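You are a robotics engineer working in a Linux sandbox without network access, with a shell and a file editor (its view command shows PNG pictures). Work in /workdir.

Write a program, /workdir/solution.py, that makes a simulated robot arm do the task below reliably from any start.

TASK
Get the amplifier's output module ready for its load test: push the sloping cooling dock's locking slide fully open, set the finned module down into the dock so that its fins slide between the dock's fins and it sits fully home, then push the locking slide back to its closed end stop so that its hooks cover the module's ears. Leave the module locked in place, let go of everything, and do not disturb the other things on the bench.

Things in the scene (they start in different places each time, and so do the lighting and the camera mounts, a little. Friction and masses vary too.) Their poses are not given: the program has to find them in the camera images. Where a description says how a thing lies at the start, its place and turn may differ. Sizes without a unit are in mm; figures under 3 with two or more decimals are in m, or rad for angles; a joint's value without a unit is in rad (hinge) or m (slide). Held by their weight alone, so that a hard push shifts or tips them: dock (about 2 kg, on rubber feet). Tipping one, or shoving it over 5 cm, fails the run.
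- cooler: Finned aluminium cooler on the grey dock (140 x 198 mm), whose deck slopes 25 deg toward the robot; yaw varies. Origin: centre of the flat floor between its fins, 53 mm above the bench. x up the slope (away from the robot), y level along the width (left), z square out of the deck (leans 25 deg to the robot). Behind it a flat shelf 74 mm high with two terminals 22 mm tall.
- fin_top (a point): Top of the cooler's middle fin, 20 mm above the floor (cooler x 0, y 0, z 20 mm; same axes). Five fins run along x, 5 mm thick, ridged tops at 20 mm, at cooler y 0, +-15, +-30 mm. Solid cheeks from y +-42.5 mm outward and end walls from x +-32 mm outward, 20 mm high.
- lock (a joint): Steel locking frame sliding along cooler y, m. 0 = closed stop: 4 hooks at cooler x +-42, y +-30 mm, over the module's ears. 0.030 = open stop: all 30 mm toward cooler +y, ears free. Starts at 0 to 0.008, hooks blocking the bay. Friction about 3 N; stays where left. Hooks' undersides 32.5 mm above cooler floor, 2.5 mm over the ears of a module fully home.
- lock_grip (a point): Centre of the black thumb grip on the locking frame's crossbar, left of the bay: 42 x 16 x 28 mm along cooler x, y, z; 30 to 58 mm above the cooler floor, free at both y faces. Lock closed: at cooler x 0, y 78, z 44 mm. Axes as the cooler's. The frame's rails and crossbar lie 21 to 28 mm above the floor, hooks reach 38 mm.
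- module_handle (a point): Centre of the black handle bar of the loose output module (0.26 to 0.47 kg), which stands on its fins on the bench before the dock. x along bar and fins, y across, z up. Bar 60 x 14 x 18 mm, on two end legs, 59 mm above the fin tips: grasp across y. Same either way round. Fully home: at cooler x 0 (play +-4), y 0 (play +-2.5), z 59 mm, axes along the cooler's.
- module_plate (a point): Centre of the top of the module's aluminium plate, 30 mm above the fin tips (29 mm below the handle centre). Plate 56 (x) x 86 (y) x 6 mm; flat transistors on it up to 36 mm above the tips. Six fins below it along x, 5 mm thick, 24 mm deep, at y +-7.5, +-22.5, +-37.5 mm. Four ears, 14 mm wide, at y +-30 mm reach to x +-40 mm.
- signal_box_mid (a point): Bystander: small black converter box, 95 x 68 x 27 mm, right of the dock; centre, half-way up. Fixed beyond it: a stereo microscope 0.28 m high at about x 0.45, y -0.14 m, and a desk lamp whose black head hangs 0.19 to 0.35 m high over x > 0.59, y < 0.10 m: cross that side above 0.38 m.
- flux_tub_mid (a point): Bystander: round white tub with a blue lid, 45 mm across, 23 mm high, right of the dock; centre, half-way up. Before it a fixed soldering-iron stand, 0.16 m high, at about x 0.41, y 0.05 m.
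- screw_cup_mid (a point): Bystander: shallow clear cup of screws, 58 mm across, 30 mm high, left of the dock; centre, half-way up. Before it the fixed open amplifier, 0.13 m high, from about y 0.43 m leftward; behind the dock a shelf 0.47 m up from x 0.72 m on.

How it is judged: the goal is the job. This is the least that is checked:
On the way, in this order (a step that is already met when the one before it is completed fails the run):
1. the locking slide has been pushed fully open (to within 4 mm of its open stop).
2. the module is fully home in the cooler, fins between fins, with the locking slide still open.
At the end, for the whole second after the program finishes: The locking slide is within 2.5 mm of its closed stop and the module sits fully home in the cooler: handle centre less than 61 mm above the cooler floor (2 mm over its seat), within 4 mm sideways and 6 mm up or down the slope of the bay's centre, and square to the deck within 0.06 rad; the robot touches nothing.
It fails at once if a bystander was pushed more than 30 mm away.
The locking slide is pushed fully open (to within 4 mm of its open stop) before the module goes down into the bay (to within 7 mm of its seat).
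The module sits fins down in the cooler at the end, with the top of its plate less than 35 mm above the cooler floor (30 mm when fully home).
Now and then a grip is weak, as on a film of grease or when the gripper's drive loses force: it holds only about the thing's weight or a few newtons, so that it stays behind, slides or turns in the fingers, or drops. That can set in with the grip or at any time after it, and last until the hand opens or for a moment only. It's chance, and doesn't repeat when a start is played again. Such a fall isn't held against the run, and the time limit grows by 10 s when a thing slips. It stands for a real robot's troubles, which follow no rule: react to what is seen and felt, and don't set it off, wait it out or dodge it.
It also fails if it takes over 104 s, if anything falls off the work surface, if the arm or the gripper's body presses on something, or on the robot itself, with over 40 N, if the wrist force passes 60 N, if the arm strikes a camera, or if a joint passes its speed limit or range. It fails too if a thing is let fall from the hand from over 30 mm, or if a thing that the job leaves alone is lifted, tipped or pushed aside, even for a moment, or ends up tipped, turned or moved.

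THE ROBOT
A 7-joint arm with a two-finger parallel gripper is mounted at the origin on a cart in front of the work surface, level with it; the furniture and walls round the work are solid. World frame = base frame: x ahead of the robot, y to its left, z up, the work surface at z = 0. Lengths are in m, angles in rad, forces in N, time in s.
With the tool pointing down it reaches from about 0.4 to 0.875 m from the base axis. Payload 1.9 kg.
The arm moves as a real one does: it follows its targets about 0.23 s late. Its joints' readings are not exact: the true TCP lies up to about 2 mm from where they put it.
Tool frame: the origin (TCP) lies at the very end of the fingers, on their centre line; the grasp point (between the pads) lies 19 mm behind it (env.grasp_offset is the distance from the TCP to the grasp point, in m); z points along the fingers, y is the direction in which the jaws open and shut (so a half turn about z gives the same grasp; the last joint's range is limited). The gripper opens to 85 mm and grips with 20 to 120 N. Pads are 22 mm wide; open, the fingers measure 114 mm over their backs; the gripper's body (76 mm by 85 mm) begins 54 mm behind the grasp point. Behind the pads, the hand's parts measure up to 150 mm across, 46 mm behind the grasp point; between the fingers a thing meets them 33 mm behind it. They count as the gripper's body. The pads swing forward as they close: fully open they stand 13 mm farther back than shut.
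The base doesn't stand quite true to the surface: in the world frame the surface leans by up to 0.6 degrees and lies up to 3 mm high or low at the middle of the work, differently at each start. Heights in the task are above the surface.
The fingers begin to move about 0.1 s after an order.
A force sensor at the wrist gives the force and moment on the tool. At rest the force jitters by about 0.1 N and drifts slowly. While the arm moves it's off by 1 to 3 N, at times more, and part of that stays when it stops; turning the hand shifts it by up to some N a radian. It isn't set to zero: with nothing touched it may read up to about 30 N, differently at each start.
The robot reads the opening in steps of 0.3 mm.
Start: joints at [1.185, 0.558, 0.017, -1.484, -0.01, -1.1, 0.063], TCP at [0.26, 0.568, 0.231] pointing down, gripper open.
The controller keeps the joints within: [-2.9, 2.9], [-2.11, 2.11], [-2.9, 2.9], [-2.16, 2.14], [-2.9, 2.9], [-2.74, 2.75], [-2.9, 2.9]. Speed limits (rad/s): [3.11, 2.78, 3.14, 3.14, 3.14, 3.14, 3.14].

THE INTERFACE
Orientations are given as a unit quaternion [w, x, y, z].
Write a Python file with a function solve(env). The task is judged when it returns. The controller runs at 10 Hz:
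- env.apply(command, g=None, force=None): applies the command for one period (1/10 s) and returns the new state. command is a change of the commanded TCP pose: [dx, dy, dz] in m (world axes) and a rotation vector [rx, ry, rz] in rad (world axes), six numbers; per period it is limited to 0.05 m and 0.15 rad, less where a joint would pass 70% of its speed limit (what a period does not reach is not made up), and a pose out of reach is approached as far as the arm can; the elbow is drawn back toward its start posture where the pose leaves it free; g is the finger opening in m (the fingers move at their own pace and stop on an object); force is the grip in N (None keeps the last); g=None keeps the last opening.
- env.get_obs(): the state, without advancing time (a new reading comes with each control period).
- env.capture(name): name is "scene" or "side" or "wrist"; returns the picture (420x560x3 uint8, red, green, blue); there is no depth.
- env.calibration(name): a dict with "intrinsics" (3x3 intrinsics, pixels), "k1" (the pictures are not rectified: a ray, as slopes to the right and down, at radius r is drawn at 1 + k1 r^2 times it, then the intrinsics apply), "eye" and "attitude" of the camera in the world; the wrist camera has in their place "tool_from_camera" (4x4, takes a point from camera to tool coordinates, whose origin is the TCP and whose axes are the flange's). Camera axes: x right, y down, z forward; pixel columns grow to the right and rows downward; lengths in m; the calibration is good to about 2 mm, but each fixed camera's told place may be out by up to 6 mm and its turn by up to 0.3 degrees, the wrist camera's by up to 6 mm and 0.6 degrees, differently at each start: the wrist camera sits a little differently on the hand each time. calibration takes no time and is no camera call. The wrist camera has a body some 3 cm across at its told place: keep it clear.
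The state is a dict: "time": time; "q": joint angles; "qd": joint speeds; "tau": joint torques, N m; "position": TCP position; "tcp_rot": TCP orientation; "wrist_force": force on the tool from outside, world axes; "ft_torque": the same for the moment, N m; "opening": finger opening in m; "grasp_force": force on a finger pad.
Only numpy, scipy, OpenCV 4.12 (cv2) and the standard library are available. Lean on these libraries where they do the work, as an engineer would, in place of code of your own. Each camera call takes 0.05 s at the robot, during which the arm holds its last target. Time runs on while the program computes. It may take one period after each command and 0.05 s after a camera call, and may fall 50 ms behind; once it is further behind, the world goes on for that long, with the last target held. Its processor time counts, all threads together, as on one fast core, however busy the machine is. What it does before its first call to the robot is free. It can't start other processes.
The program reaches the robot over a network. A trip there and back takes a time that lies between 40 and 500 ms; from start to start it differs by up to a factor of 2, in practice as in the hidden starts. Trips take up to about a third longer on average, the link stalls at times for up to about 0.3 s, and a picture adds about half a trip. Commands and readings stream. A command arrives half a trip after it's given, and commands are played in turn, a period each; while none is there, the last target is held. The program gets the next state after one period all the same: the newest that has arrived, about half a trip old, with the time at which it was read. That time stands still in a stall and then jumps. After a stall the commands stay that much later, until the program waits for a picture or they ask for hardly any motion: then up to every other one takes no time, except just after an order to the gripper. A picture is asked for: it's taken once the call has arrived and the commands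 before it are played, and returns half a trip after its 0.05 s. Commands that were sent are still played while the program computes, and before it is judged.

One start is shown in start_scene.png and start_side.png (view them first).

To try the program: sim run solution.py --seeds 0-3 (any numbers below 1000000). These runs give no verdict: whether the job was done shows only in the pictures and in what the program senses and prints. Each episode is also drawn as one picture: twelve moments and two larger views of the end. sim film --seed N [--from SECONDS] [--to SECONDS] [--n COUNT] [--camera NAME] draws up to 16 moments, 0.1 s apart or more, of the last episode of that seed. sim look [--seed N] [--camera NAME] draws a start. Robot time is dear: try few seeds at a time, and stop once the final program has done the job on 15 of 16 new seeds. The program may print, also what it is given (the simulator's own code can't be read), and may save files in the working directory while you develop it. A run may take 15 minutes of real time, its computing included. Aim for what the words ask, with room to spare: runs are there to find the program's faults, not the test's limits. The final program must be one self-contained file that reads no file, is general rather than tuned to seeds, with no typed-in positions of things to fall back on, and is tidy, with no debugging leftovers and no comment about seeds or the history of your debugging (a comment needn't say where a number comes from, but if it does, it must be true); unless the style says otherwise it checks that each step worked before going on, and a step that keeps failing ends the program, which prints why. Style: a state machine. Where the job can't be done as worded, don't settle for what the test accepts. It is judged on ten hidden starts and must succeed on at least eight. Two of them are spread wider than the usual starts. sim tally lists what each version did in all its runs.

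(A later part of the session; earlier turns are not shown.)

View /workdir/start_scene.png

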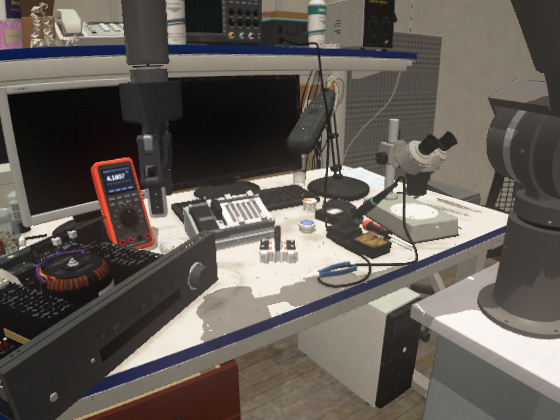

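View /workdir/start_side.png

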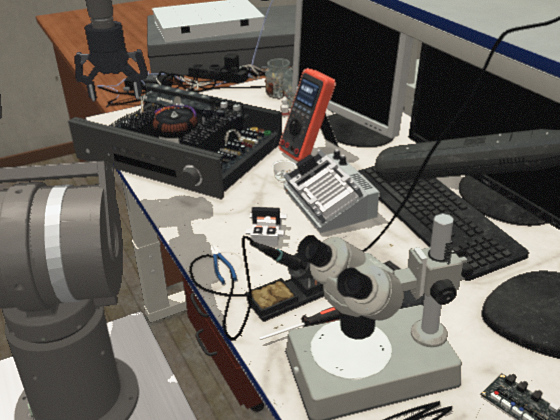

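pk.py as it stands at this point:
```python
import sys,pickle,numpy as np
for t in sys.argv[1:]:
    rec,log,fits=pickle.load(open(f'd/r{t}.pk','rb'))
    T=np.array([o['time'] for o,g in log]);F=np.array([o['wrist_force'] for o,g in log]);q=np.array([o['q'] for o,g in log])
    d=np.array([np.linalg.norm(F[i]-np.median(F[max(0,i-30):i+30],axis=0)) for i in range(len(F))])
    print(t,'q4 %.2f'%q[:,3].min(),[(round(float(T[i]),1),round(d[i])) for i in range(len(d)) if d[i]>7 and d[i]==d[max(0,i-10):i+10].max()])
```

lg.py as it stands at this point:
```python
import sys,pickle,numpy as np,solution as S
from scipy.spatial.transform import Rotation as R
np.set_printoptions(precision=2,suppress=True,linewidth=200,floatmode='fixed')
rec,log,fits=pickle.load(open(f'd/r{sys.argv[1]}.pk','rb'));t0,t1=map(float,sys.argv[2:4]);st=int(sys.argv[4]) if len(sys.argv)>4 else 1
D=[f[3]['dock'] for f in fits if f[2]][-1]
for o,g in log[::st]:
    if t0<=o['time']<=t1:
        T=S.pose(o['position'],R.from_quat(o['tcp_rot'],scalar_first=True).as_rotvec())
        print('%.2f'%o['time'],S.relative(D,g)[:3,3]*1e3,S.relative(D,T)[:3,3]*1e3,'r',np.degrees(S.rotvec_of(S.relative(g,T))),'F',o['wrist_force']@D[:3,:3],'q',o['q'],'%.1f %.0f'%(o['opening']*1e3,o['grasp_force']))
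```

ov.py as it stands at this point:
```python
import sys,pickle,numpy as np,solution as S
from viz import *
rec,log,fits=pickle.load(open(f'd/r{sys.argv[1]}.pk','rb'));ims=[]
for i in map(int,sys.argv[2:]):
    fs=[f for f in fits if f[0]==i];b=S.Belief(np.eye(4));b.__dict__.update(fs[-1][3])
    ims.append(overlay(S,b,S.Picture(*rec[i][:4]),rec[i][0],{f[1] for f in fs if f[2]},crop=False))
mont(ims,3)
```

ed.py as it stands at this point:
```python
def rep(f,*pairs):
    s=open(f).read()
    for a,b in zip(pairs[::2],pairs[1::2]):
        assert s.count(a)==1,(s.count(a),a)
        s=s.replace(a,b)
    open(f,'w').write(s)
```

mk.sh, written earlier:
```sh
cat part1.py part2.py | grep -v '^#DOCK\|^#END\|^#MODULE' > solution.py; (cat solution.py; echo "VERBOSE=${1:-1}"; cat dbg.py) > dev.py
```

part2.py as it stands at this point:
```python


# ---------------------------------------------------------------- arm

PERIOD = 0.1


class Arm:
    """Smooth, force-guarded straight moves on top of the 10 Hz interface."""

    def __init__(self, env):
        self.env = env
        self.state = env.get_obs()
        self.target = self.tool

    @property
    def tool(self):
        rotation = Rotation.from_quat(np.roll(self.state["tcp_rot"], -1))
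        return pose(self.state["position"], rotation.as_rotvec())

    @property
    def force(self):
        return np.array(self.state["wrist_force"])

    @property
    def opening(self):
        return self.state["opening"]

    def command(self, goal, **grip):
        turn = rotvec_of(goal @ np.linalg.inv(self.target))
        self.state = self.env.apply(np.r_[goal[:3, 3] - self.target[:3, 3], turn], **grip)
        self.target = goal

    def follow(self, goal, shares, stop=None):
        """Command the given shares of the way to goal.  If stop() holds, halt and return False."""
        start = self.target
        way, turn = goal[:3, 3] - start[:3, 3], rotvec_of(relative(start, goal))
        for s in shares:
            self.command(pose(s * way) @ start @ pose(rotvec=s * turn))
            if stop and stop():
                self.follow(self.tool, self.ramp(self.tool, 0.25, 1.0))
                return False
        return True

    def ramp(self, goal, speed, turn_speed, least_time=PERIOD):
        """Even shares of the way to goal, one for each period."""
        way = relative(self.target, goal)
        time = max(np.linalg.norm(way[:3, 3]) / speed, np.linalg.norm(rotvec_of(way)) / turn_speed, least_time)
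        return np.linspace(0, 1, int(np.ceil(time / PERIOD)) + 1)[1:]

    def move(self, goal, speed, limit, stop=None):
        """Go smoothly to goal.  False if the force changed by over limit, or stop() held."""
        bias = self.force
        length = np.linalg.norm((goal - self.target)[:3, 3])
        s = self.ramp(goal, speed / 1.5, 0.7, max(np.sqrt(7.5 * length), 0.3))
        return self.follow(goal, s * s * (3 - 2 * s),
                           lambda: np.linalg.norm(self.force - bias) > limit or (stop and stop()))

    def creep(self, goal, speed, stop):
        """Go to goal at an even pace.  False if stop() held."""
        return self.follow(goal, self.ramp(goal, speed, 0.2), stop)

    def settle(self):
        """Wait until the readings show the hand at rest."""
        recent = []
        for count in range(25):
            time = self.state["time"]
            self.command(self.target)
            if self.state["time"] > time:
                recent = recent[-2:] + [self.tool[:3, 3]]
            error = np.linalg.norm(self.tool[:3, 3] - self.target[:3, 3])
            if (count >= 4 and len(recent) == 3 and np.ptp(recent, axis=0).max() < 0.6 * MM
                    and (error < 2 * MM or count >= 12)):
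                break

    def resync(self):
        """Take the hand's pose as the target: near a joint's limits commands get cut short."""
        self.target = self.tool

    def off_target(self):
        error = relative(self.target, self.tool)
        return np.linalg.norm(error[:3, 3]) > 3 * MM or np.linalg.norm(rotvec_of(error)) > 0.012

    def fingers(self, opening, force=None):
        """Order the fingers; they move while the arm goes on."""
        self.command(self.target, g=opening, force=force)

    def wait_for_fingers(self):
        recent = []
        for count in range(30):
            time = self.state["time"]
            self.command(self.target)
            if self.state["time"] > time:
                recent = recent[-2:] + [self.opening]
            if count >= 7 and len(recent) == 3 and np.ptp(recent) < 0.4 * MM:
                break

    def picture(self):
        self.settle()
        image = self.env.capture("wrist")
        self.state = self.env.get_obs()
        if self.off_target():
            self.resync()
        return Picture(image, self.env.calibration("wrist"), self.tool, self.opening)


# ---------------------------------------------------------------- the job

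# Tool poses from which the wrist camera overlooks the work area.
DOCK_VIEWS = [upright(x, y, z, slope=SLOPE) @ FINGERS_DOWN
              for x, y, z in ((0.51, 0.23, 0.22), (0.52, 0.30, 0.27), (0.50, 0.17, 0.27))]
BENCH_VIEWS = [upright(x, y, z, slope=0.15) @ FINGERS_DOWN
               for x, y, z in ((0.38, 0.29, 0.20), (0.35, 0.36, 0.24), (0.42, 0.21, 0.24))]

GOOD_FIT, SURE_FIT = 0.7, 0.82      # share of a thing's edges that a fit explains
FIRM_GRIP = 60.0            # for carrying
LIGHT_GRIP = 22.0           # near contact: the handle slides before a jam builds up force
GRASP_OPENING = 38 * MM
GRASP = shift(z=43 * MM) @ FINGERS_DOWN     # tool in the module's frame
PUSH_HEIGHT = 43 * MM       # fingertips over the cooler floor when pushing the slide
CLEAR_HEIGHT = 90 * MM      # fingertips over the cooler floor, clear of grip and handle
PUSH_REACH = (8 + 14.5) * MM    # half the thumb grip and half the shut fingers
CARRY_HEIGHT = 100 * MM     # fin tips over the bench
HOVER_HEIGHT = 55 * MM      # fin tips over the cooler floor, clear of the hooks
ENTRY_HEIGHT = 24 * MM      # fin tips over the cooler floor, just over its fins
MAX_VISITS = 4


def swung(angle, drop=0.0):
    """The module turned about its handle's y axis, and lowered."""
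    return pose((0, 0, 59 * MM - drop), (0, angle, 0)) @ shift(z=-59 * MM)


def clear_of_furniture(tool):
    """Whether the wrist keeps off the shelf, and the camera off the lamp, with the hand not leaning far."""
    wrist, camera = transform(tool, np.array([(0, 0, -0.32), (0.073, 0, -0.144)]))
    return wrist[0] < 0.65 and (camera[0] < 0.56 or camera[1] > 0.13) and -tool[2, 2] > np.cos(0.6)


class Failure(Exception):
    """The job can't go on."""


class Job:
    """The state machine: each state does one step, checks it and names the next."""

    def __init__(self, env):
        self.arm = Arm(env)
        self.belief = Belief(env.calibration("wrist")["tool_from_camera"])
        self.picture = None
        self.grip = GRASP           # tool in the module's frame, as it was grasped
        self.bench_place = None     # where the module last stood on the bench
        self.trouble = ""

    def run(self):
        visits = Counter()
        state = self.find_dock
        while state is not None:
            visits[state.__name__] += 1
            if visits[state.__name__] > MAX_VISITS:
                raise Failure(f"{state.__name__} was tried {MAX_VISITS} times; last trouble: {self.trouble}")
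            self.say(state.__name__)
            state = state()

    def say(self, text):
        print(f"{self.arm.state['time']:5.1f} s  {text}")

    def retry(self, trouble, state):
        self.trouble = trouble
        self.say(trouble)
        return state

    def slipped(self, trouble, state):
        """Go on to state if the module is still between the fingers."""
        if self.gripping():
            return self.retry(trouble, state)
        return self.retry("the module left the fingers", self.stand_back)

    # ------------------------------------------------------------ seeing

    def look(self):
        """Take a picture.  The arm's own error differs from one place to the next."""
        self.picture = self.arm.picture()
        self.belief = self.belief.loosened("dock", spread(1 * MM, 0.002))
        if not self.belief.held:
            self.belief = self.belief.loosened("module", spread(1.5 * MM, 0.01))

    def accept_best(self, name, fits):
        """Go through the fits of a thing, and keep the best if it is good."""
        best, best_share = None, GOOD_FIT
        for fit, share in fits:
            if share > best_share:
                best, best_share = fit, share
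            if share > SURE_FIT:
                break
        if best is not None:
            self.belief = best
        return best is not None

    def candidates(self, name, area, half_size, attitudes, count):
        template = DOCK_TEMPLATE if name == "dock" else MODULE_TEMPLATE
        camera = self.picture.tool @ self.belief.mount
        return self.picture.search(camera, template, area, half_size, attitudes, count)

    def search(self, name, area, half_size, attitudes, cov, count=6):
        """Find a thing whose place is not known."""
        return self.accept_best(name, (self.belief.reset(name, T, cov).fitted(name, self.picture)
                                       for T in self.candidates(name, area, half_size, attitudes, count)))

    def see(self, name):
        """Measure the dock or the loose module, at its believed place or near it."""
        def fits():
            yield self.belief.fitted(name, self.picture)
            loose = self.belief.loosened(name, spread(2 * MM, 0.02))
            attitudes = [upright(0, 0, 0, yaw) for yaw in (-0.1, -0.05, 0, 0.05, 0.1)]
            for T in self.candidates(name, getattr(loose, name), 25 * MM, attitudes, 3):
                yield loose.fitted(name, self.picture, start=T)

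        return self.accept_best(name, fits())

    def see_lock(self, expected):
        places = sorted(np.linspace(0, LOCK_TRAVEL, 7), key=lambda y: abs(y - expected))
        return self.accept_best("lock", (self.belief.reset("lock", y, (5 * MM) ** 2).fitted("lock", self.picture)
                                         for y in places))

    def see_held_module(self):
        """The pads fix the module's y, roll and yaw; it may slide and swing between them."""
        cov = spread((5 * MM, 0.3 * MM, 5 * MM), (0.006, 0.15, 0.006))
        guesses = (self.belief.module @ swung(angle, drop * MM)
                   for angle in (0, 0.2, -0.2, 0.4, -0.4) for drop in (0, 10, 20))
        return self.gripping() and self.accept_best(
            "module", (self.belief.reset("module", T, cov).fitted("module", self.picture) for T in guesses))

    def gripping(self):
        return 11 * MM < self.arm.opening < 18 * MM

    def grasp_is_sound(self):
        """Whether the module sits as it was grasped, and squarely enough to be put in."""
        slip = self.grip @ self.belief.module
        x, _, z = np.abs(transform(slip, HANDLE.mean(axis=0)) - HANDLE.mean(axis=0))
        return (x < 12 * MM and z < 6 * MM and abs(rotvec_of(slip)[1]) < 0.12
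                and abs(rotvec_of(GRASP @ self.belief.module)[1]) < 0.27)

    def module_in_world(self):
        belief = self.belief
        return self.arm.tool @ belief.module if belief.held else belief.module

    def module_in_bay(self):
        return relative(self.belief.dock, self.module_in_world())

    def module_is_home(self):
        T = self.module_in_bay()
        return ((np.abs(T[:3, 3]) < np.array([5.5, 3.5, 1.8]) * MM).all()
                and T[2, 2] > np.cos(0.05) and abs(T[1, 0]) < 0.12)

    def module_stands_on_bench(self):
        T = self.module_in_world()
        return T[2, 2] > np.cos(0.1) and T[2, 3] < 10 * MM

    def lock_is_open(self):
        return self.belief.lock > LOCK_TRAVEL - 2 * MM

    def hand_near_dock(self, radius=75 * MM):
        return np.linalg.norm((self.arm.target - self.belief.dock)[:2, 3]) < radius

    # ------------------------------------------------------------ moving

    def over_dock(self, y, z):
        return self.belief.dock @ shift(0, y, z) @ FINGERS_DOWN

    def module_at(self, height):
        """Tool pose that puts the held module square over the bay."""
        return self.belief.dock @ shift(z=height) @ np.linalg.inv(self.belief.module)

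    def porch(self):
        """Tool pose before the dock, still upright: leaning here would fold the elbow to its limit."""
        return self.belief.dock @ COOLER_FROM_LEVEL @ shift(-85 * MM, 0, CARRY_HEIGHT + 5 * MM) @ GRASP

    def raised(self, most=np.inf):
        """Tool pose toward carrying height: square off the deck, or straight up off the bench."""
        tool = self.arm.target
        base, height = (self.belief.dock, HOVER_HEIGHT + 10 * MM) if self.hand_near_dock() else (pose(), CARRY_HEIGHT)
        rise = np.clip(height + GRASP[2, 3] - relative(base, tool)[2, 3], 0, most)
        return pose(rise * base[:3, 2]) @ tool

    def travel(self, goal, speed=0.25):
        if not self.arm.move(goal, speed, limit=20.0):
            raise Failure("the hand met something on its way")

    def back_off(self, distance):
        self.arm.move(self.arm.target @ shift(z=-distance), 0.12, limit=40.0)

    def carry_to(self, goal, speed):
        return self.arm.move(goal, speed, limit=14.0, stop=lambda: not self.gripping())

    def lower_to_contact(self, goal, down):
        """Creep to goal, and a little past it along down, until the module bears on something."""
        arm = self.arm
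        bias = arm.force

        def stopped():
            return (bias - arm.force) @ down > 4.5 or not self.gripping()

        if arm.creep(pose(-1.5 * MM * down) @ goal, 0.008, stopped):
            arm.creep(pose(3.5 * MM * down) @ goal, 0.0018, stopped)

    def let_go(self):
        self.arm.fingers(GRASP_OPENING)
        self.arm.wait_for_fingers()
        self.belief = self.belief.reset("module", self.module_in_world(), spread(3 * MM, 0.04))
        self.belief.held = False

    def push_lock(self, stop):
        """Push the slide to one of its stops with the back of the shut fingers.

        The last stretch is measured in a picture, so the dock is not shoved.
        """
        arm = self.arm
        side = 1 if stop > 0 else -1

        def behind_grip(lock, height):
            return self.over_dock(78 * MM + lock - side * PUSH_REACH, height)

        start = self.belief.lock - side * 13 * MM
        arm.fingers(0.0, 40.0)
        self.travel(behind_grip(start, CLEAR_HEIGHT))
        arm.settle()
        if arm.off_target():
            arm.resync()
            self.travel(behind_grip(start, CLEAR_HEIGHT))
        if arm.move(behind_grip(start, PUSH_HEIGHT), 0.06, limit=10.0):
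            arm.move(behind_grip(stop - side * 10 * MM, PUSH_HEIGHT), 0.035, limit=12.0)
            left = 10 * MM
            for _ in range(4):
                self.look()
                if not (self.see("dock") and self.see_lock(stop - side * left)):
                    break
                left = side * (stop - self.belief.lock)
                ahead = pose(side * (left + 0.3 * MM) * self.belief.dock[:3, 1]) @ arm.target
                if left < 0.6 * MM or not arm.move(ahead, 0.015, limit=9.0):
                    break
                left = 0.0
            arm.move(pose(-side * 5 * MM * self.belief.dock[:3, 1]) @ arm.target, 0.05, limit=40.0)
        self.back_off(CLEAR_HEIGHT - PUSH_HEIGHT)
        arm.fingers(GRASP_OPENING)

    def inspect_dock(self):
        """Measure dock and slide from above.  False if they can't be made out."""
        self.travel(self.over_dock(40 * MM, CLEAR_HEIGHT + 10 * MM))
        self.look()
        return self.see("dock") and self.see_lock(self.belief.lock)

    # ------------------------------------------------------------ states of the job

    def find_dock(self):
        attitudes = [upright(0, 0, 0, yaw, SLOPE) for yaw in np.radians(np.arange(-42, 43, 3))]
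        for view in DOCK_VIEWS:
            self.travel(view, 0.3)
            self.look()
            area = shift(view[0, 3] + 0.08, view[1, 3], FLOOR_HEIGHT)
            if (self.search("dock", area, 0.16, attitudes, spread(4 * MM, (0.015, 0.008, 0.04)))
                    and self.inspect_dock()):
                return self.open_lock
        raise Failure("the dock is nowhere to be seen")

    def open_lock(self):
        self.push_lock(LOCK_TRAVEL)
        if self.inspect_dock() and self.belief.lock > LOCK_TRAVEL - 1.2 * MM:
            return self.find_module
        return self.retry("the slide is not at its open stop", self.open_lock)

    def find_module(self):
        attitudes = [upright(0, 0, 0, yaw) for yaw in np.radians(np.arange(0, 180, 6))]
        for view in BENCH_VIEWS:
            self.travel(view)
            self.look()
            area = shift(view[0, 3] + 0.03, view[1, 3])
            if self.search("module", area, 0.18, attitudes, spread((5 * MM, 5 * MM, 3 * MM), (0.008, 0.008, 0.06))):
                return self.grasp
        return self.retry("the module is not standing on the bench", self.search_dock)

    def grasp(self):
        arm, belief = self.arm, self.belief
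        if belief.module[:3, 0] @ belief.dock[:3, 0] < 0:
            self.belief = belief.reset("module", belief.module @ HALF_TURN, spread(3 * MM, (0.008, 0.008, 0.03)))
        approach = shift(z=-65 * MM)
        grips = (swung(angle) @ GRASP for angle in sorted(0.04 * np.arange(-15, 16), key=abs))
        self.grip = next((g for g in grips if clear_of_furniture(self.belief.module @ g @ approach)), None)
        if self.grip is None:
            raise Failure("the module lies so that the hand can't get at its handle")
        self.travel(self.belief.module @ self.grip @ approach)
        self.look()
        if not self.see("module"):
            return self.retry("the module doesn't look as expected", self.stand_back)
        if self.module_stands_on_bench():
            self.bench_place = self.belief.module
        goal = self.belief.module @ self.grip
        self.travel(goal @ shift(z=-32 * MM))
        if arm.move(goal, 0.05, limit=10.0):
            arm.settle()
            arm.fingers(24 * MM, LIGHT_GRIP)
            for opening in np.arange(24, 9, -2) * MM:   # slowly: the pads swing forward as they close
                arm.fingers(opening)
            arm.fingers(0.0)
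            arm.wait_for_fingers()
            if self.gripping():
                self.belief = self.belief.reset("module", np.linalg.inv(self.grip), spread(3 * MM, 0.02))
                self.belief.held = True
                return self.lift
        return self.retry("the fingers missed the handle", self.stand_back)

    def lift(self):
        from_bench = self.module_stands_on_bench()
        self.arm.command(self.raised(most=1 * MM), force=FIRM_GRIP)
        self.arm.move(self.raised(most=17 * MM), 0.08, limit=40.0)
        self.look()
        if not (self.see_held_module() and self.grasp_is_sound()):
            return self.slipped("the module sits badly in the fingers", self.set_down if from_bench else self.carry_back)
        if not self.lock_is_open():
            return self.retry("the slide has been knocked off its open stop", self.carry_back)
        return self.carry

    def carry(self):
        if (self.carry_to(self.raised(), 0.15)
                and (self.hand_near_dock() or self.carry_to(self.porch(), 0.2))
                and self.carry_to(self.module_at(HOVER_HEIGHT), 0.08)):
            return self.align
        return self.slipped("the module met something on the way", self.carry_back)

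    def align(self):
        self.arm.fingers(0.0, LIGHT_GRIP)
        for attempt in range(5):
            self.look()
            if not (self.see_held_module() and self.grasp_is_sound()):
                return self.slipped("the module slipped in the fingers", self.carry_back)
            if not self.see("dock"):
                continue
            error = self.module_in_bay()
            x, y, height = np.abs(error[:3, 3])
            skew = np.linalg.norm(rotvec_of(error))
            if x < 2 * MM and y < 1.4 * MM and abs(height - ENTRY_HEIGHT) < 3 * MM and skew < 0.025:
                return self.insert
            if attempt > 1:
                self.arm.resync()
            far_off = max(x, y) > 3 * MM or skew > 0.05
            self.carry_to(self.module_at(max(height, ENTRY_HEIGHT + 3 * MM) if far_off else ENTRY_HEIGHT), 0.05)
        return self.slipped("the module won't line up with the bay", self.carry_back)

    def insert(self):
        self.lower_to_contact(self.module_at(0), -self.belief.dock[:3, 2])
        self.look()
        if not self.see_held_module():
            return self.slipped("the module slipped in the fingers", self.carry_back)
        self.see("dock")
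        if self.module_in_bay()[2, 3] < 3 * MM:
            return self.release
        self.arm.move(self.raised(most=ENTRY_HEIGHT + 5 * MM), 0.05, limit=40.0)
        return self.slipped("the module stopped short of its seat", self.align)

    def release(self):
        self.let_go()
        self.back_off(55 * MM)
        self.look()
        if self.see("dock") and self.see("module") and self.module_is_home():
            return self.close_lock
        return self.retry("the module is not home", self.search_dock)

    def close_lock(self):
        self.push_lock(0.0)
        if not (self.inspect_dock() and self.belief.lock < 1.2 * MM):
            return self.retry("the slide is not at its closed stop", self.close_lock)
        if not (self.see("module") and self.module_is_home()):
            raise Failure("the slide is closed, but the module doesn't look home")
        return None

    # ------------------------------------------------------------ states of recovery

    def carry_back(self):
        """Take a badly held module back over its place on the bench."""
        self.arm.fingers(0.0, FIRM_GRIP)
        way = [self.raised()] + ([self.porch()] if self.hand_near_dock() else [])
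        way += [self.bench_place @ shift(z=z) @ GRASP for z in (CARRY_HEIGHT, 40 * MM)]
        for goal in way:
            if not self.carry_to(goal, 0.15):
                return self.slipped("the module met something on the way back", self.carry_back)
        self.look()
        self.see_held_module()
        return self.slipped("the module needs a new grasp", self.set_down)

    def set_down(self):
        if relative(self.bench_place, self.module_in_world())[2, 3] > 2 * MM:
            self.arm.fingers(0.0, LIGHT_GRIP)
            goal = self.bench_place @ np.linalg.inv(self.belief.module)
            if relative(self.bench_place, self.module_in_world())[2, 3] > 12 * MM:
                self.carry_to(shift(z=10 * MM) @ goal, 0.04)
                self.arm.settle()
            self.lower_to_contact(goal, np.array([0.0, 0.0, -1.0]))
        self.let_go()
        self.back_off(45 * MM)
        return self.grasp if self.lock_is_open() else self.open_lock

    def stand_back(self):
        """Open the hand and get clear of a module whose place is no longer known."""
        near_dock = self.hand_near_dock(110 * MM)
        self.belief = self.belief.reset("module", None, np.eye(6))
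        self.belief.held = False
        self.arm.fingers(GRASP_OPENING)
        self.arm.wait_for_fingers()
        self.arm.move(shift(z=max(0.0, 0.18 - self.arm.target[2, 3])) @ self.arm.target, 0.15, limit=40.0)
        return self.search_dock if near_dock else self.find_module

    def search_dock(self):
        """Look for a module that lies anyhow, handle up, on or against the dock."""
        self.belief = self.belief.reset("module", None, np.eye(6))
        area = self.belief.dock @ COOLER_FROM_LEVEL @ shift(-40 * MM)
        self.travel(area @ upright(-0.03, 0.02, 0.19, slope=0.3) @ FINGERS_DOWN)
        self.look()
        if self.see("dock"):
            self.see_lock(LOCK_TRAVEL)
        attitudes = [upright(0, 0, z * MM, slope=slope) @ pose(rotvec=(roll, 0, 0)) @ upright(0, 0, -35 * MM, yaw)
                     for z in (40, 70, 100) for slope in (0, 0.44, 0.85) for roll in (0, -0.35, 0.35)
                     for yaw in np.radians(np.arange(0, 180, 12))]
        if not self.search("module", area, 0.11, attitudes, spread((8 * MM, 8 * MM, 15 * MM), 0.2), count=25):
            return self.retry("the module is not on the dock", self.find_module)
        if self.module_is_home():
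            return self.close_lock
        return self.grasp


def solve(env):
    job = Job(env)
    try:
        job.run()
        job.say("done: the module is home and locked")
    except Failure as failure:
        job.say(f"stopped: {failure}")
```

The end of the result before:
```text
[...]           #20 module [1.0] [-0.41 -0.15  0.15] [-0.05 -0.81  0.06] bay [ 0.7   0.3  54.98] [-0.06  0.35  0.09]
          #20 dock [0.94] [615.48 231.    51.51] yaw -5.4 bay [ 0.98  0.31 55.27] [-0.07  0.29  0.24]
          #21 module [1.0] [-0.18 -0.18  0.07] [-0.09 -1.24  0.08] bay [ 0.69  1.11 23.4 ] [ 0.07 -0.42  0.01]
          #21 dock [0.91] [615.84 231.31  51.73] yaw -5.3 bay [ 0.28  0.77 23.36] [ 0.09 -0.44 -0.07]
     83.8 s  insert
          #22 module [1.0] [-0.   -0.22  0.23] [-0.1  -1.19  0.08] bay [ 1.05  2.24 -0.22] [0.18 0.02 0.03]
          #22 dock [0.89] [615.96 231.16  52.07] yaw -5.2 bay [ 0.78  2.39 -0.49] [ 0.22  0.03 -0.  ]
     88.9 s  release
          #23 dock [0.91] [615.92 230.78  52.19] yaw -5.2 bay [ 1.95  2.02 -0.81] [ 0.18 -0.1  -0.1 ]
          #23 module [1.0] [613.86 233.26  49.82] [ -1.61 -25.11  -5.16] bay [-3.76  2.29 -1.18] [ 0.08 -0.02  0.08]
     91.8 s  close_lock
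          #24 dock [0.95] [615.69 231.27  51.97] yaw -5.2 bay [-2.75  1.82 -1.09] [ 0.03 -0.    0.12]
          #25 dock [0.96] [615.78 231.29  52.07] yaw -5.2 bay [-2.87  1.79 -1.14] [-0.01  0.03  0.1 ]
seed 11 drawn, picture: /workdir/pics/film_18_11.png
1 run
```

```bash
cd /workdir; ls -t d/r*.pk | head -3; T=$(ls -t d/r*.pk | head -1 | tr -dc 0-9); python3 pk.py $T 271682; python3 - <<E
import pickle,glob
rec,log,fits=pickle.load(open('d/r$T.pk','rb'))
print([(f[0],round(f[3]['lock']*1e3,1),f[4]) for f in fits if f[1]=='lock'])
for f in glob.glob('d/r*.pk'):
    rec,log,fits=pickle.load(open(f,'rb'))
    print([(f[0],round(float(f[3]['lock'])*1e3,1),f[4]) for f in fits if f[1]=='lock'][3:6])
E
python3 lg.py 271682 56 59.7 2| cut -c1-170; python3 lg.py $T 83.5 88.5 3| cut -c1-170;  python3 ov.py $T 9 10 13
```

View /workdir/m.png

```text
d/r268720.pk
d/r271682.pk
d/r259063.pk
268720 q4 -2.01 [(12.5, 11), (39.6, 15), (53.0, 18), (66.2, 7)]
271682 q4 -2.03 [(13.7, 9), (25.9, 12), (26.9, 25), (59.2, 35), (69.1, 16)]
[(1, np.float64(3.2), [1.0]), (2, np.float64(23.3), [1.0]), (3, np.float64(29.8), [1.0]), (4, np.float64(30.0), [1.0]), (8, np.float64(30.1), [1.0]), (16, np.float64(12.3), [1.0]), (17, np.float64(-0.3), [1.0]), (18, np.float64(-0.4), [1.0])]
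[(4, 30.0, [1.0]), (14, 11.3, [1.0]), (15, 0.0, [1.0])]
[(4, 29.8, [1.0]), (9, 29.4, [1.0]), (16, 11.3, [1.0])]
[(4, 30.4, [1.0]), (11, 9.1, [1.0]), (12, -0.1, [0.0, 1.0])]
[(4, 30.0, [1.0]), (8, 30.1, [1.0]), (16, 12.3, [1.0])]
[(4, 30.3, [1.0]), (11, 8.4, [1.0]), (12, -0.0, [0.0, 1.0])]
[(4, 29.9, [1.0]), (12, 10.7, [1.0]), (13, -0.1, [1.0])]
[(4, 29.9, [1.0]), (8, 29.7, [1.0]), (17, 10.9, [1.0])]
[(4, 29.9, [1.0]), (12, 10.9, [1.0]), (13, -0.2, [1.0])]
[(4, 29.9, [1.0]), (12, 12.2, [1.0]), (13, -0.2, [1.0])]
[(4, 30.0, [1.0]), (12, 7.8, [1.0]), (13, -0.0, [0.0, 1.0])]
[(4, 29.9, [1.0]), (9, 29.4, [1.0]), (23, 9.5, [1.0])]
56.15 [ 5.60 -0.16 69.69] [ 5.94  0.40 70.21] r [ 0.05  0.04 -0.01] F [-2.90  4.86 -1.88] q [ 1.10  0.82 -0.61 -2.00  0.25  0.11  0.52] 12.9 58
56.35 [ 5.60 -0.16 69.69] [ 5.02 -0.56 70.08] r [-0.03 -0.02 -0.03] F [-3.05  4.77 -1.92] q [ 1.10  0.82 -0.61 -2.00  0.25  0.11  0.51] 12.9 58
56.88 [ 5.61 -0.16 68.90] [ 4.58 -1.01 70.00] r [-0.09 -0.05 -0.05] F [-3.15  4.68 -2.00] q [ 1.10  0.82 -0.61 -2.00  0.26  0.11  0.51] 12.9 58
57.08 [ 5.61 -0.17 67.33] [ 4.56 -1.05 70.00] r [-0.10 -0.05 -0.06] F [-3.10  4.73 -1.99] q [ 1.10  0.82 -0.61 -2.00  0.26  0.11  0.51] 12.9 58
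57.29 [ 5.61 -0.17 65.77] [ 4.56 -1.20 69.98] r [-0.11 -0.05 -0.06] F [-3.16  5.23 -2.05] q [ 1.10  0.82 -0.61 -2.00  0.26  0.11  0.51] 12.9 58
57.49 [ 5.61 -0.17 64.20] [ 5.10 -3.91 68.98] r [-0.33 -0.08  0.07] F [-3.44  4.38 -2.20] q [ 1.10  0.82 -0.61 -2.00  0.26  0.11  0.50] 12.9 58
57.68 [ 5.61 -0.17 62.63] [ 4.36 -3.75 66.36] r [-0.32 -0.10  0.02] F [-3.03  4.45 -1.96] q [ 1.09  0.82 -0.61 -2.00  0.26  0.11  0.50] 12.9 58
57.88 [ 5.62 -0.17 61.06] [ 3.60 -3.18 64.36] r [-0.27 -0.14 -0.03] F [-3.53  5.50  4.54] q [ 1.09  0.83 -0.60 -2.00  0.27  0.11  0.50] 12.9 59
58.08 [ 3.60 -3.18 64.36] [ 4.09 -2.72 63.80] r [ 0.09  0.12 -0.01] F [-6.61  7.73 26.89] q [ 1.09  0.83 -0.60 -2.00  0.27  0.12  0.50] 12.9 62
58.28 [ 3.60 -3.18 64.36] [ 4.31 -2.53 63.54] r [ 0.13  0.18 -0.03] F [-6.37  9.41 31.73] q [ 1.09  0.83 -0.60 -2.00  0.27  0.12  0.50] 12.9 63
58.49 [ 3.60 -3.18 64.36] [ 4.28 -2.59 63.55] r [ 0.12  0.19 -0.04] F [-5.98 11.00 31.86] q [ 1.09  0.83 -0.60 -2.00  0.27  0.12  0.49] 12.9 63
59.02 [ 3.59 -3.18 68.02] [ 4.22 -2.67 63.55] r [ 0.11  0.20 -0.06] F [-5.49 12.93 31.96] q [ 1.09  0.83 -0.60 -2.00  0.27  0.12  0.49] 12.9 63
59.22 [ 3.57 -3.20 76.46] [ 4.22 -2.68 63.55] r [ 0.11  0.21 -0.07] F [-5.48 13.28 31.98] q [ 1.09  0.83 -0.60 -2.00  0.27  0.12  0.49] 12.9 63
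59.42 [ 3.55 -3.22 85.84] [ 2.76 -3.26 64.58] r [-0.03 -0.05 -0.08] F [-2.85  4.22 -1.86] q [ 1.09  0.82 -0.60 -2.00  0.28  0.11  0.49] 12.9 58
59.62 [ 3.53 -3.23 92.37] [ 4.25 -3.17 73.51] r [-0.07  0.01 -0.01] F [-3.29  4.75 -1.84] q [ 1.10  0.81 -0.62 -2.00  0.28  0.10  0.49] 12.9 58
```

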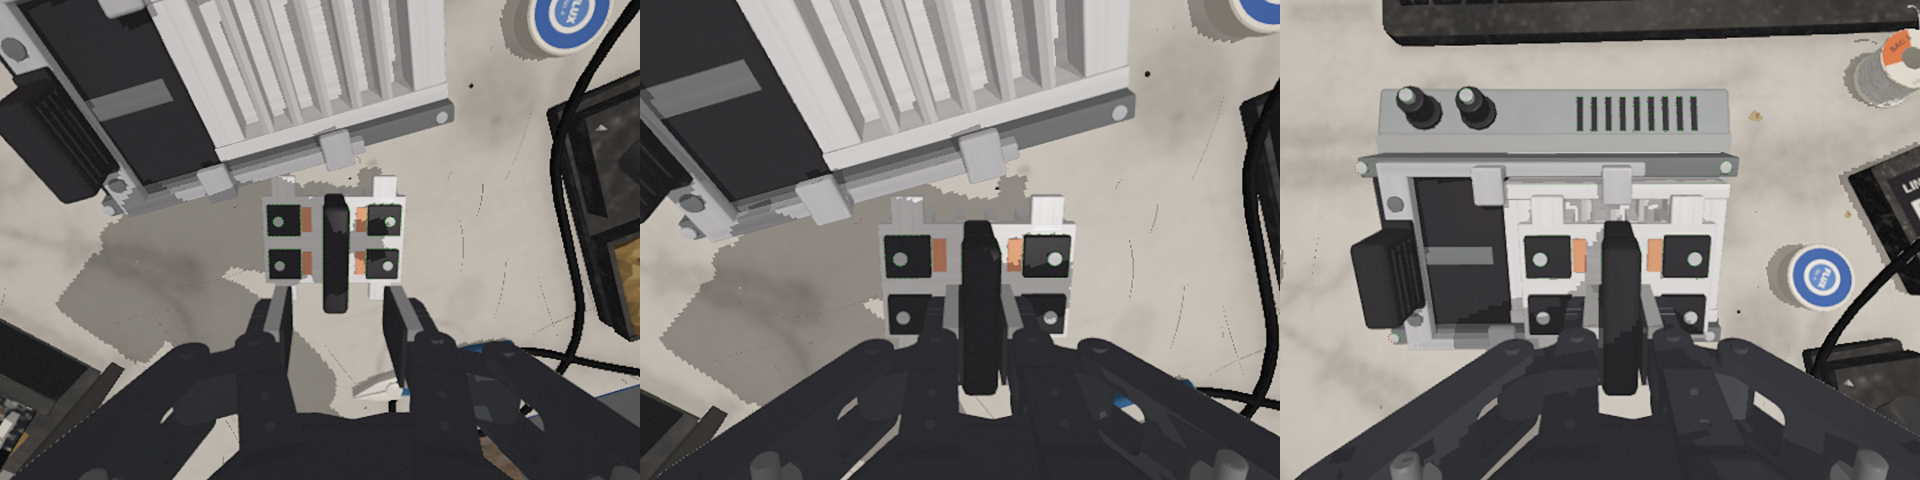

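```bash
cd /workdir; cat > ins.py <<'E'
import sys,pickle,glob,numpy as np,solution as S
np.set_printoptions(precision=1,suppress=True,linewidth=220,floatmode='fixed')
for f in ([f'd/r{t}.pk' for t in sys.argv[1:]] or glob.glob('d/r*.pk')):
    rec,log,fits=pickle.load(open(f,'rb'))
    hs=[x for x in fits if x[3]['held'] and x[2] and x[1]=='dock']
    if len(hs)<3: continue
    a,b=hs[-2],hs[-1];t0,t1=rec[a[0]][4],rec[b[0]][4];D=a[3]['dock'];M=a[3]['module']
    from scipy.spatial.transform import Rotation as R
    P=np.array([S.relative(D,S.pose(o['position'],R.from_quat(o['tcp_rot'],scalar_first=True).as_rotvec())@M)[:3,3]*1e3 for o,g in log if t0<=o['time']<=t1])
    idx=[0]+[np.argmin(abs(P[:,2]-z)) for z in np.arange(round(P[0,2])-2,-1,-2)]
    print(f,'z0 %.0f'%P[0,2],'y',P[idx,1],'x',P[idx[::2],0])
E
python3 ins.py; sim film --seed 11 --from 29.4 --to 45 --n 9 --camera wrist
```

```text
d/r257356.pk z0 24 y [ 0.4  0.0  0.8  1.6  1.3  0.6 -0.1 -0.1  0.0  0.1  0.1  0.5  0.4] x [ 0.3 -0.8 -0.3  0.5  0.6  0.7  0.6]
d/r274025.pk z0 25 y [ 0.7 -0.5 -0.1  0.2  0.7  1.2  1.4  0.7 -0.7 -1.5 -0.2  0.1  0.5] x [1.0 0.9 0.7 0.6 1.1 0.8 0.6]
d/r268720.pk z0 24 y [ 0.1  0.8  1.8  1.7  0.6  0.3  0.3  0.3  0.3  0.3  0.3  0.5 -0.2] x [ 0.5 -1.1  0.1  0.4  0.5  0.6  1.6]
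d/r244395.pk z0 25 y [-0.1 -0.0 -0.2 -0.4 -0.5 -0.7 -0.9 -1.2 -1.3  0.1  0.2  0.3  0.3] x [ 0.7  0.5  0.1 -0.4 -0.9  0.6  0.7]
d/r259063.pk z0 24 y [-1.0 -1.2 -1.8 -2.1 -0.8 -0.6 -0.5 -0.5 -0.5 -0.4 -0.4 -0.4 -0.2] x [-0.6 -0.5 -0.5 -0.6 -0.6 -0.6 -0.7]
d/r251281.pk z0 25 y [-0.1 -0.2 -0.3 -0.4 -0.5 -0.6  0.3  0.2  0.1  0.5  0.5  0.3  0.2] x [ 0.1 -0.2 -0.5  0.8  0.3  1.0  0.5]
d/r237502.pk z0 25 y [ 1.2  0.4  0.7  1.6  2.1  1.1  0.8  0.0  0.0 -0.0 -0.2 -0.2  0.6] x [ 1.2 -0.4 -0.3  0.4  0.8  0.9  0.4]
d/r258187.pk z0 28 y [ 0.6 -1.0 -1.0 -1.0 -1.0 -1.0 -1.0 -1.0 -1.0 -1.0 -1.0 -1.0 -1.0 -1.0 -1.0] x [0.5 2.1 2.1 2.1 2.1 2.1 2.1 2.1]
d/r271682.pk z0 25 y [-0.6 -0.7 -0.7 -0.8 -0.8 -0.9 -0.9 -0.9 -1.0 -1.0 -1.0 -1.1 -1.1] x [-0.2 -0.3 -0.4 -0.5 -0.6 -0.6 -0.7]
picture: /workdir/pics/part_0_11.png
```

View /workdir/pics/part_0_11.png

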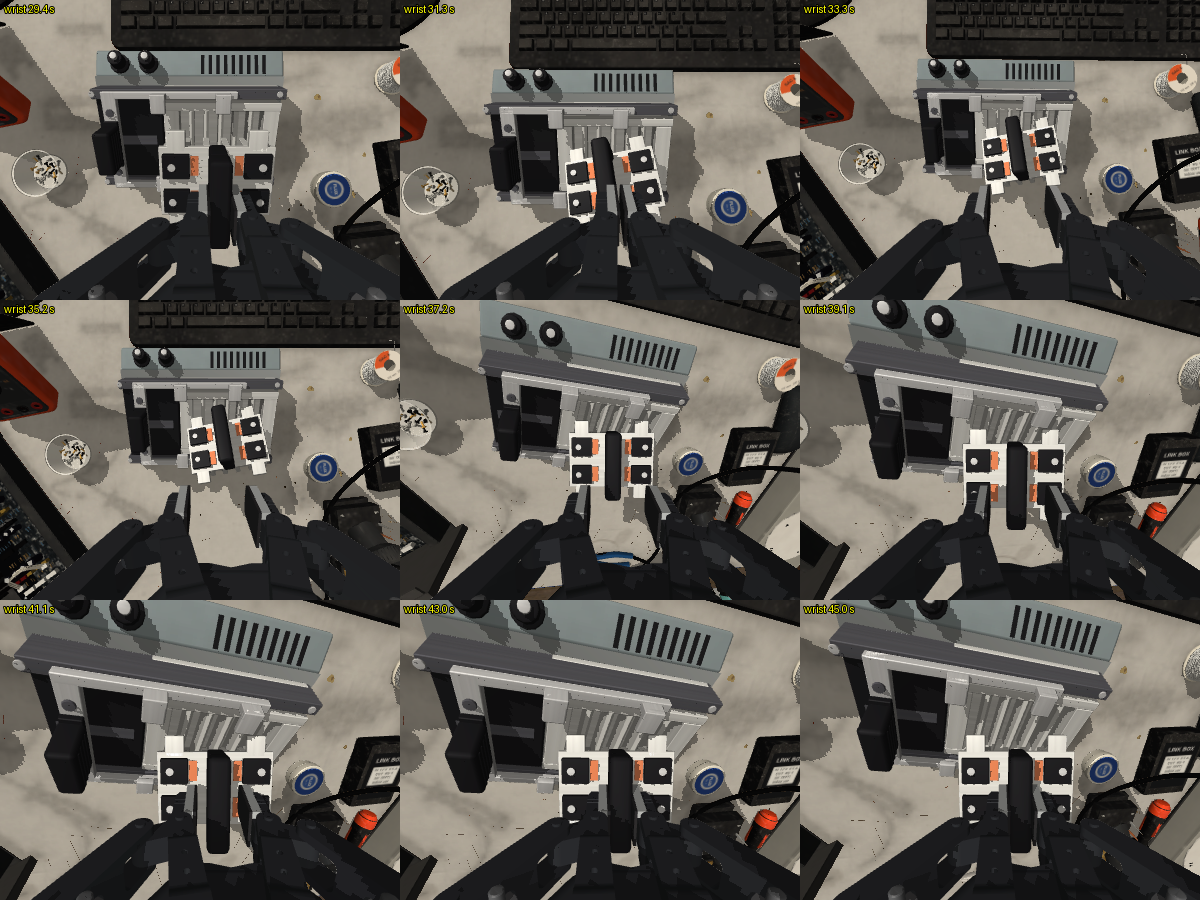

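```bash
cd /workdir; python3 - <<'E'
from ed import rep
rep('part2.py',
'''FIRM_GRIP = 60.0            # for carrying
LIGHT_GRIP = 22.0           # near contact: the handle slides before a jam builds up force
''','''GRIP_FORCE = 28.0           # moderate, so that the handle can slide in a jam
''',
'24 * MM, LIGHT_GRIP','24 * MM, GRIP_FORCE',
'''        self.arm.command(self.raised(most=1 * MM), force=FIRM_GRIP)
        self.arm.move(self.raised(most=17 * MM)''','''        self.arm.move(self.raised(most=18 * MM)''',
'''    def align(self):
        self.arm.fingers(0.0, LIGHT_GRIP)
''','''    def align(self):
''',
'''        self.arm.fingers(0.0, FIRM_GRIP)
''','',
'''            self.arm.fingers(0.0, LIGHT_GRIP)
''','',
'ENTRY_HEIGHT = 24 * MM      # fin tips over the cooler floor, just over its fins','ENTRY_HEIGHT = 34 * MM      # the same, with a run-up to the fins: the arm sways as it starts',
'max(height, ENTRY_HEIGHT + 3 * MM)','max(height, ENTRY_HEIGHT)',
'LOCK_TRAVEL - 2 * MM','LOCK_TRAVEL - 3 * MM',
'np.array([5.5, 3.5, 1.8])','np.array([6, 4, 2])',
'self.module_in_bay()[2, 3] < 3 * MM','self.module_in_bay()[2, 3] < 2 * MM',
'self.raised(most=ENTRY_HEIGHT + 5 * MM)','self.raised(most=25 * MM)',
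'for slope in (0, 0.44, 0.85)','for slope in (-0.35, 0, 0.44, 0.85)',
'''            return self.find_module
        return self.retry("the slide is not at its open''','''            return self.find_module if self.belief.module is None else self.grasp
        return self.retry("the slide is not at its open''',
'''        if not self.lock_is_open():
            return self.retry("the slide has been knocked off its open stop", self.carry_back)''','''        if not self.lock_is_open():
            return self.retry("the slide has been knocked off its open stop",
                              self.set_down if from_bench else self.carry_back)''',
'''            raise Failure("the slide is closed, but the module doesn't look home")
''','''            raise Failure("the slide is closed, but the module doesn't look home")
        x, y, z = self.module_in_bay()[:3, 3] / MM
        self.say(f"slide at {self.belief.lock / MM:.1f} mm, module at x {x:.1f}, y {y:.1f}, z {z:.1f} mm in the bay")
''',
'''        if relative(self.bench_place, self.module_in_world())[2, 3] > 2 * MM:
''','''        height = relative(self.bench_place, self.module_in_world())[2, 3]
        if height > 2 * MM:
''',
'if relative(self.bench_place, self.module_in_world())[2, 3] > 12 * MM:','if height > 12 * MM:')
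E
sh mk.sh 1; sim run dev.py --seeds 12-13 | grep -v ' lock \['; sh mk.sh 1 "('insert',8,.02,3)"; sim run dev.py --seeds 14 | grep -v ' lock \[' | tail -n +11; python3 ins.py $(ls -t d/r*.pk | head -3 | tr -dc '0-9\n')
```

```text
seed 12: ran (58.44 s, 0.32 s of it while the program computed)
  peaks (forces smoothed over 0.04 s; joint_speed as a share of its limit): {'wrist_N': 28.8, 'joint_speed': 0.4}
  printed:
      0.0 s  find_dock
          #0 dock [0.95] [615.08 310.67  58.56] yaw 0.1
          #1 dock [0.94] [614.25 310.54  57.47] yaw 0.4
      6.6 s  open_lock
          #2 dock [0.91] [613.92 310.45  56.95] yaw 0.4
          #3 dock [0.93] [613.86 310.26  57.01] yaw 0.4
          #4 dock [0.96] [613.85 310.6   57.37] yaw 0.3
     15.8 s  find_module
          #5 module [1.0] [552.16 154.88   0.03] [ -0.05  -0.12 147.7 ]
     18.4 s  grasp
          #6 module [1.0] [553.77 155.2    2.  ] [  0.15  -0.24 -32.25]
     26.1 s  lift
          #7 module [0.97] [-9.15  0.05  1.02] [0.05 9.56 0.04]
     28.5 s  carry
     31.4 s  align
          #8 module [0.97] [-9.41  0.06  0.9 ] [0.06 9.68 0.03] bay [ 0.35  0.29 55.58] [ 0.01  0.02 -0.02]
          #8 dock [0.96] [613.38 308.49  57.54] yaw 0.4 bay [-0.26  0.07 54.74] [ 0.03  0.02 -0.02]
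          #9 module [0.97] [-9.47  0.06  0.92] [0.06 9.63 0.02] bay [ 0.91  1.02 34.39] [ 0.12 -0.17 -0.02]
          #9 dock [0.93] [613.46 308.69  57.57] yaw 0.4 bay [ 0.83  0.81 34.4 ] [ 0.14 -0.16 -0.02]
     35.4 s  insert
          #10 module [0.97] [-9.6   0.09  1.17] [0.12 9.92 0.1 ] bay [ 0.79  0.42 -0.59] [0.11 0.15 0.04]
          #10 dock [0.95] [613.6  308.41  58.14] yaw 0.3 bay [ 0.43  0.69 -1.08] [0.28 0.12 0.06]
     42.6 s  release
          #11 dock [0.94] [613.36 308.3   58.05] yaw 0.3 bay [ 1.16  1.47 -1.08] [0.36 0.08 0.07]
          #11 module [1.0] [611.24 309.45  55.52] [  0.12 -24.73   0.23] bay [-3.8   1.16 -1.42] [ 0.35  0.3  -0.09]
     45.4 s  close_lock
          #12 dock [0.95] [613.12 308.29  56.43] yaw 0.4 bay [-2.59  1.1   0.28] [ 0.21  0.29 -0.09]
          #13 dock [0.91] [613.38 308.21  56.42] yaw 0.4 bay [-2.82  1.19  0.39] [ 0.17  0.31 -0.13]
          #14 dock [0.96] [612.78 308.    56.46] yaw 0.4 bay [-2.27  1.39  0.1 ] [ 0.18  0.24 -0.11]
          #14 module [0.99] [608.62 308.31  53.91] [  0.21 -24.81   0.25] bay [-4.83  0.35 -0.66] [ 0.33  0.14 -0.14]
     57.0 s  slide at -0.2 mm, module at x -4.8, y 0.3, z -0.7 mm in the bay
     57.0 s  done: the module is home and locked
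    tag 244644
seed 13: ran (58.6 s, 0.32 s of it while the program computed)
  peaks (forces smoothed over 0.04 s; joint_speed as a share of its limit): {'wrist_N': 16.15, 'joint_speed': 0.32}
  printed:
      0.0 s  find_dock
          #0 dock [0.97] [589.43 179.55  55.73] yaw -3.7
          #1 dock [0.95] [588.73 179.87  55.37] yaw -3.7
      6.3 s  open_lock
          #2 dock [0.92] [588.13 180.2   55.27] yaw -3.7
          #3 dock [0.91] [588.07 180.3   55.32] yaw -3.6
          #4 dock [0.98] [588.51 179.99  55.5 ] yaw -3.6
     16.2 s  find_module
          #5 module [1.0] [424.48 277.22   1.07] [ 0.09  0.07 83.6 ]
     19.1 s  grasp
          #6 module [1.0] [424.41 280.22   0.68] [ 0.13  0.07 83.55]
     27.2 s  lift
          #7 module [0.99] [-0.24 -0.06 -0.2 ] [-0.01 -1.01 -0.03]
     28.7 s  carry
     32.7 s  align
          #8 module [0.99] [-0.58 -0.09 -0.23] [-0.05 -0.71 -0.03] bay [ 0.5  -0.51 55.74] [-0.13  0.17 -0.03]
          #8 dock [0.93] [589.06 182.46  54.76] yaw -3.6 bay [-0.    0.22 55.97] [-0.15  0.19 -0.04]
          #9 module [0.97] [-0.41 -0.11 -0.3 ] [-0.06 -1.01 -0.02] bay [ 0.81  0.32 34.73] [-0.02 -0.4   0.06]
          #9 dock [0.94] [588.97 182.82  54.74] yaw -3.6 bay [ 0.93 -0.01 34.71] [-0.01 -0.38  0.07]
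     35.7 s  insert
          #10 module [0.99] [-0.27 -0.02 -0.2 ] [ 0.02 -1.05  0.04] bay [ 0.87  0.34 -0.42] [ 0.07 -0.13  0.01]
          #10 dock [0.9] [588.84 182.96  54.7 ] yaw -3.6 bay [ 1.    0.15 -0.47] [ 0.11 -0.17  0.02]
     42.8 s  release
          #11 dock [0.9] [588.95 182.71  54.96] yaw -3.6 bay [ 1.5   0.54 -0.68] [ 0.08 -0.33  0.01]
          #11 module [1.0] [586.55 183.22  52.8 ] [ -0.57 -25.28  -3.51] bay [-3.47  0.34 -1.05] [ 0.18 -0.49 -0.03]
     45.6 s  close_lock
          #12 dock [0.92] [588.21 183.4   54.53] yaw -3.5 bay [-2.21 -0.29 -0.9 ] [ 0.14 -0.46 -0.03]
          #13 dock [0.96] [588.24 183.42  54.52] yaw -3.5 bay [-2.23 -0.32 -0.88] [ 0.1  -0.4  -0.01]
          #14 dock [0.88] [588.33 183.37  54.35] yaw -3.7 bay [-2.25 -0.27 -0.68] [ 0.1  -0.41  0.13]
          #14 module [0.99] [584.39 182.77  51.8 ] [ -0.52 -24.72  -3.64] bay [-4.63 -0.86 -0.67] [ 0.09  0.11 -0.06]
     57.1 s  slide at -0.0 mm, module at x -4.6, y -0.9, z -0.7 mm in the bay
     57.1 s  done: the module is home and locked
    tag 251484
seed 12 drawn, picture: /workdir/pics/film_20_12.png
seed 13 drawn, picture: /workdir/pics/film_20_13.png
2 run
     16.1 s  find_module
          #5 module [0.97] [489.03 369.13  -0.54] [ -0.02   0.07 107.92]
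     19.3 s  grasp
          #6 module [0.99] [489.04 371.64  -0.3 ] [  0.25  -0.23 -72.07]
     27.8 s  lift
          #7 module [0.95] [ 0.8  -0.05 -0.74] [ 0.04 -0.74  0.07]
     29.5 s  carry
     33.3 s  align
          #8 module [0.99] [ 0.62 -0.03 -0.94] [ 0.02 -0.81  0.06] bay [ 0.47  0.3  55.52] [-0.02 -0.18 -0.03]
          #8 dock [0.97] [566.88 174.93  54.87] yaw 5.6 bay [ 0.37  0.18 55.95] [ 0.03 -0.22  0.01]
          #9 module [0.97] [ 0.62 -0.02 -0.88] [ 0.04 -0.79  0.05] bay [ 1.61  0.04 34.32] [ 0.1  -0.17 -0.13]
          #9 dock [0.94] [567.56 173.48  55.21] yaw 5.5 bay [ 1.02  1.48 34.24] [ 0.18 -0.11 -0.06]
          #10 module [0.99] [ 0.63 -0.02 -0.89] [ 0.02 -0.82  0.04] bay [ 0.71  0.28 34.75] [-0.02 -0.11 -0.01]
          #10 dock [0.94] [566.93 174.8   54.98] yaw 5.6 bay [ 1.26 -1.12 34.72] [ 0.03 -0.12 -0.07]
     38.2 s  insert
       INJECT 39.0167
          #11 module [0.95] [-10.49   0.02 -19.31] [ 0.   16.48  0.2 ] bay [-10.13   0.61  10.27] [ 0.05 16.98  0.26]
          #11 dock [0.89] [567.5  174.76  56.61] yaw 5.6 bay [-9.98  0.69 10.14] [ 0.07 17.03  0.25]
     42.0 s  the module stopped short of its seat
     42.0 s  align
          #12 module [0.95] [-12.72  -0.   -18.09] [ 0.01 20.69  0.13] bay [-12.44   0.65  36.43] [ 0.1  21.26  0.05]
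     43.4 s  the module slipped in the fingers
     43.4 s  carry_back
     46.4 s  the module met something on the way back
     46.4 s  carry_back
          #13 module [0.94] [-12.09  -0.01 -18.06] [ 0.1  20.58  0.08]
     49.9 s  the module needs a new grasp
     49.9 s  set_down
     56.3 s  grasp
          #14 module [1.0] [490.34 371.29   0.48] [ -0.04  -0.52 -72.34]
     62.0 s  lift
          #15 module [0.96] [ 0.76 -0.02 -0.48] [ 0.07 -0.47  0.05]
     63.5 s  carry
     67.3 s  align
          #16 module [0.96] [ 0.66  0.01 -0.56] [ 0.06 -0.79  0.07] bay [ 0.58  0.3  55.65] [-0.01 -0.42  0.01]
          #16 dock [0.26, 0.33, 0.3, 0.18] 
          #17 module [0.96] [ 0.45  0.01 -0.5 ] [ 0.06 -0.42  0.07] bay [ 0.34  0.29 55.72] [-0.01 -0.05  0.01]
          #17 dock [0.27, 0.33, 0.33, 0.2] 
          #18 module [0.96] [ 0.62  0.01 -0.57] [ 0.05 -0.74  0.07] bay [ 0.52  0.29 55.64] [-0.02 -0.36  0.02]
          #18 dock [0.28, 0.35, 0.33, 0.16] 
          #19 module [0.96] [ 0.51  0.01 -0.52] [ 0.05 -0.53  0.07] bay [ 0.4   0.29 55.7 ] [-0.02 -0.16  0.02]
          #19 dock [0.27, 0.38, 0.33, 0.16] 
          #20 module [0.96] [ 0.54  0.   -0.53] [ 0.04 -0.58  0.07] bay [ 0.43  0.28 55.7 ] [-0.03 -0.21  0.02]
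          #20 dock [0.25, 0.38, 0.34, 0.17] 
     72.9 s  the module won't line up with the bay
     72.9 s  carry_back
          #21 module [0.95] [ 0.64 -0.01 -0.44] [ 0.09 -0.35  0.09]
     78.4 s  the module needs a new grasp
     78.4 s  set_down
     85.1 s  grasp
          #22 module [0.99] [490.88 372.     0.72] [  0.02  -0.42 -72.37]
     90.6 s  lift
          #23 module [0.97] [ 0.72 -0.04 -0.84] [ 0.03 -0.59  0.  ]
     92.3 s  carry
     96.1 s  align
          #24 module [0.97] [ 0.47  0.01 -0.95] [ 0.04 -0.62  0.07] bay [ 0.43  0.32 55.62] [ 0.01 -0.14  0.06]
          #24 dock [0.25, 0.4, 0.36, 0.19] 
          #25 module [0.97] [ 0.5   0.02 -0.95] [ 0.06 -0.66  0.07] bay [ 0.45  0.33 55.63] [ 0.03 -0.17  0.07]
          #25 dock [0.28, 0.36, 0.34, 0.16] 
          #26 module [0.97] [ 0.56  0.01 -0.92] [ 0.05 -0.74  0.08] bay [ 0.5   0.31 55.65] [ 0.02 -0.25  0.08]
          #26 dock [0.27, 0.36, 0.36, 0.16] 
          #27 module [0.97] [ 0.53  0.02 -0.98] [ 0.07 -0.72  0.08] bay [ 0.47  0.32 55.6 ] [ 0.03 -0.23  0.09]
          #27 dock [0.27, 0.35, 0.35, 0.16] 
          #28 module [0.97] [ 0.49  0.01 -0.91] [ 0.06 -0.63  0.09] bay [ 0.42  0.31 55.67] [ 0.03 -0.14  0.09]
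          #28 dock [0.25, 0.38, 0.37, 0.19] 
    101.7 s  the module won't line up with the bay
    101.7 s  carry_back
          #29 module [0.97] [ 0.94 -0.03 -0.84] [ 0.04 -0.9   0.01]
    107.3 s  the module needs a new grasp
    107.3 s  set_down
    113.9 s  grasp
seed 14 drawn, picture: /workdir/pics/film_21_14.png
1 run
d/r251484.pk z0 35 y [-0.0 -0.1 -0.2 -0.3 -0.4 -0.5 -0.7 -0.8 -1.0  0.0  0.1  0.2  0.2  0.2  0.2  0.2  0.3  0.3] x [ 0.9  0.6  0.2 -0.3 -0.9  0.6  0.7  0.7  0.6]
d/r244644.pk z0 35 y [ 0.0  0.9  1.2 -0.2 -0.7 -1.2 -0.6 -0.1  0.1  0.2  0.2  0.2  0.2  0.3  0.3  0.3  0.3  0.3] x [ 0.9 -0.8  0.9  1.2  0.7  0.6  0.6  0.6  0.6]
d/r268720.pk z0 24 y [ 0.1  0.8  1.8  1.7  0.6  0.3  0.3  0.3  0.3  0.3  0.3  0.5 -0.2] x [ 0.5 -1.1  0.1  0.4  0.5  0.6  1.6]
```

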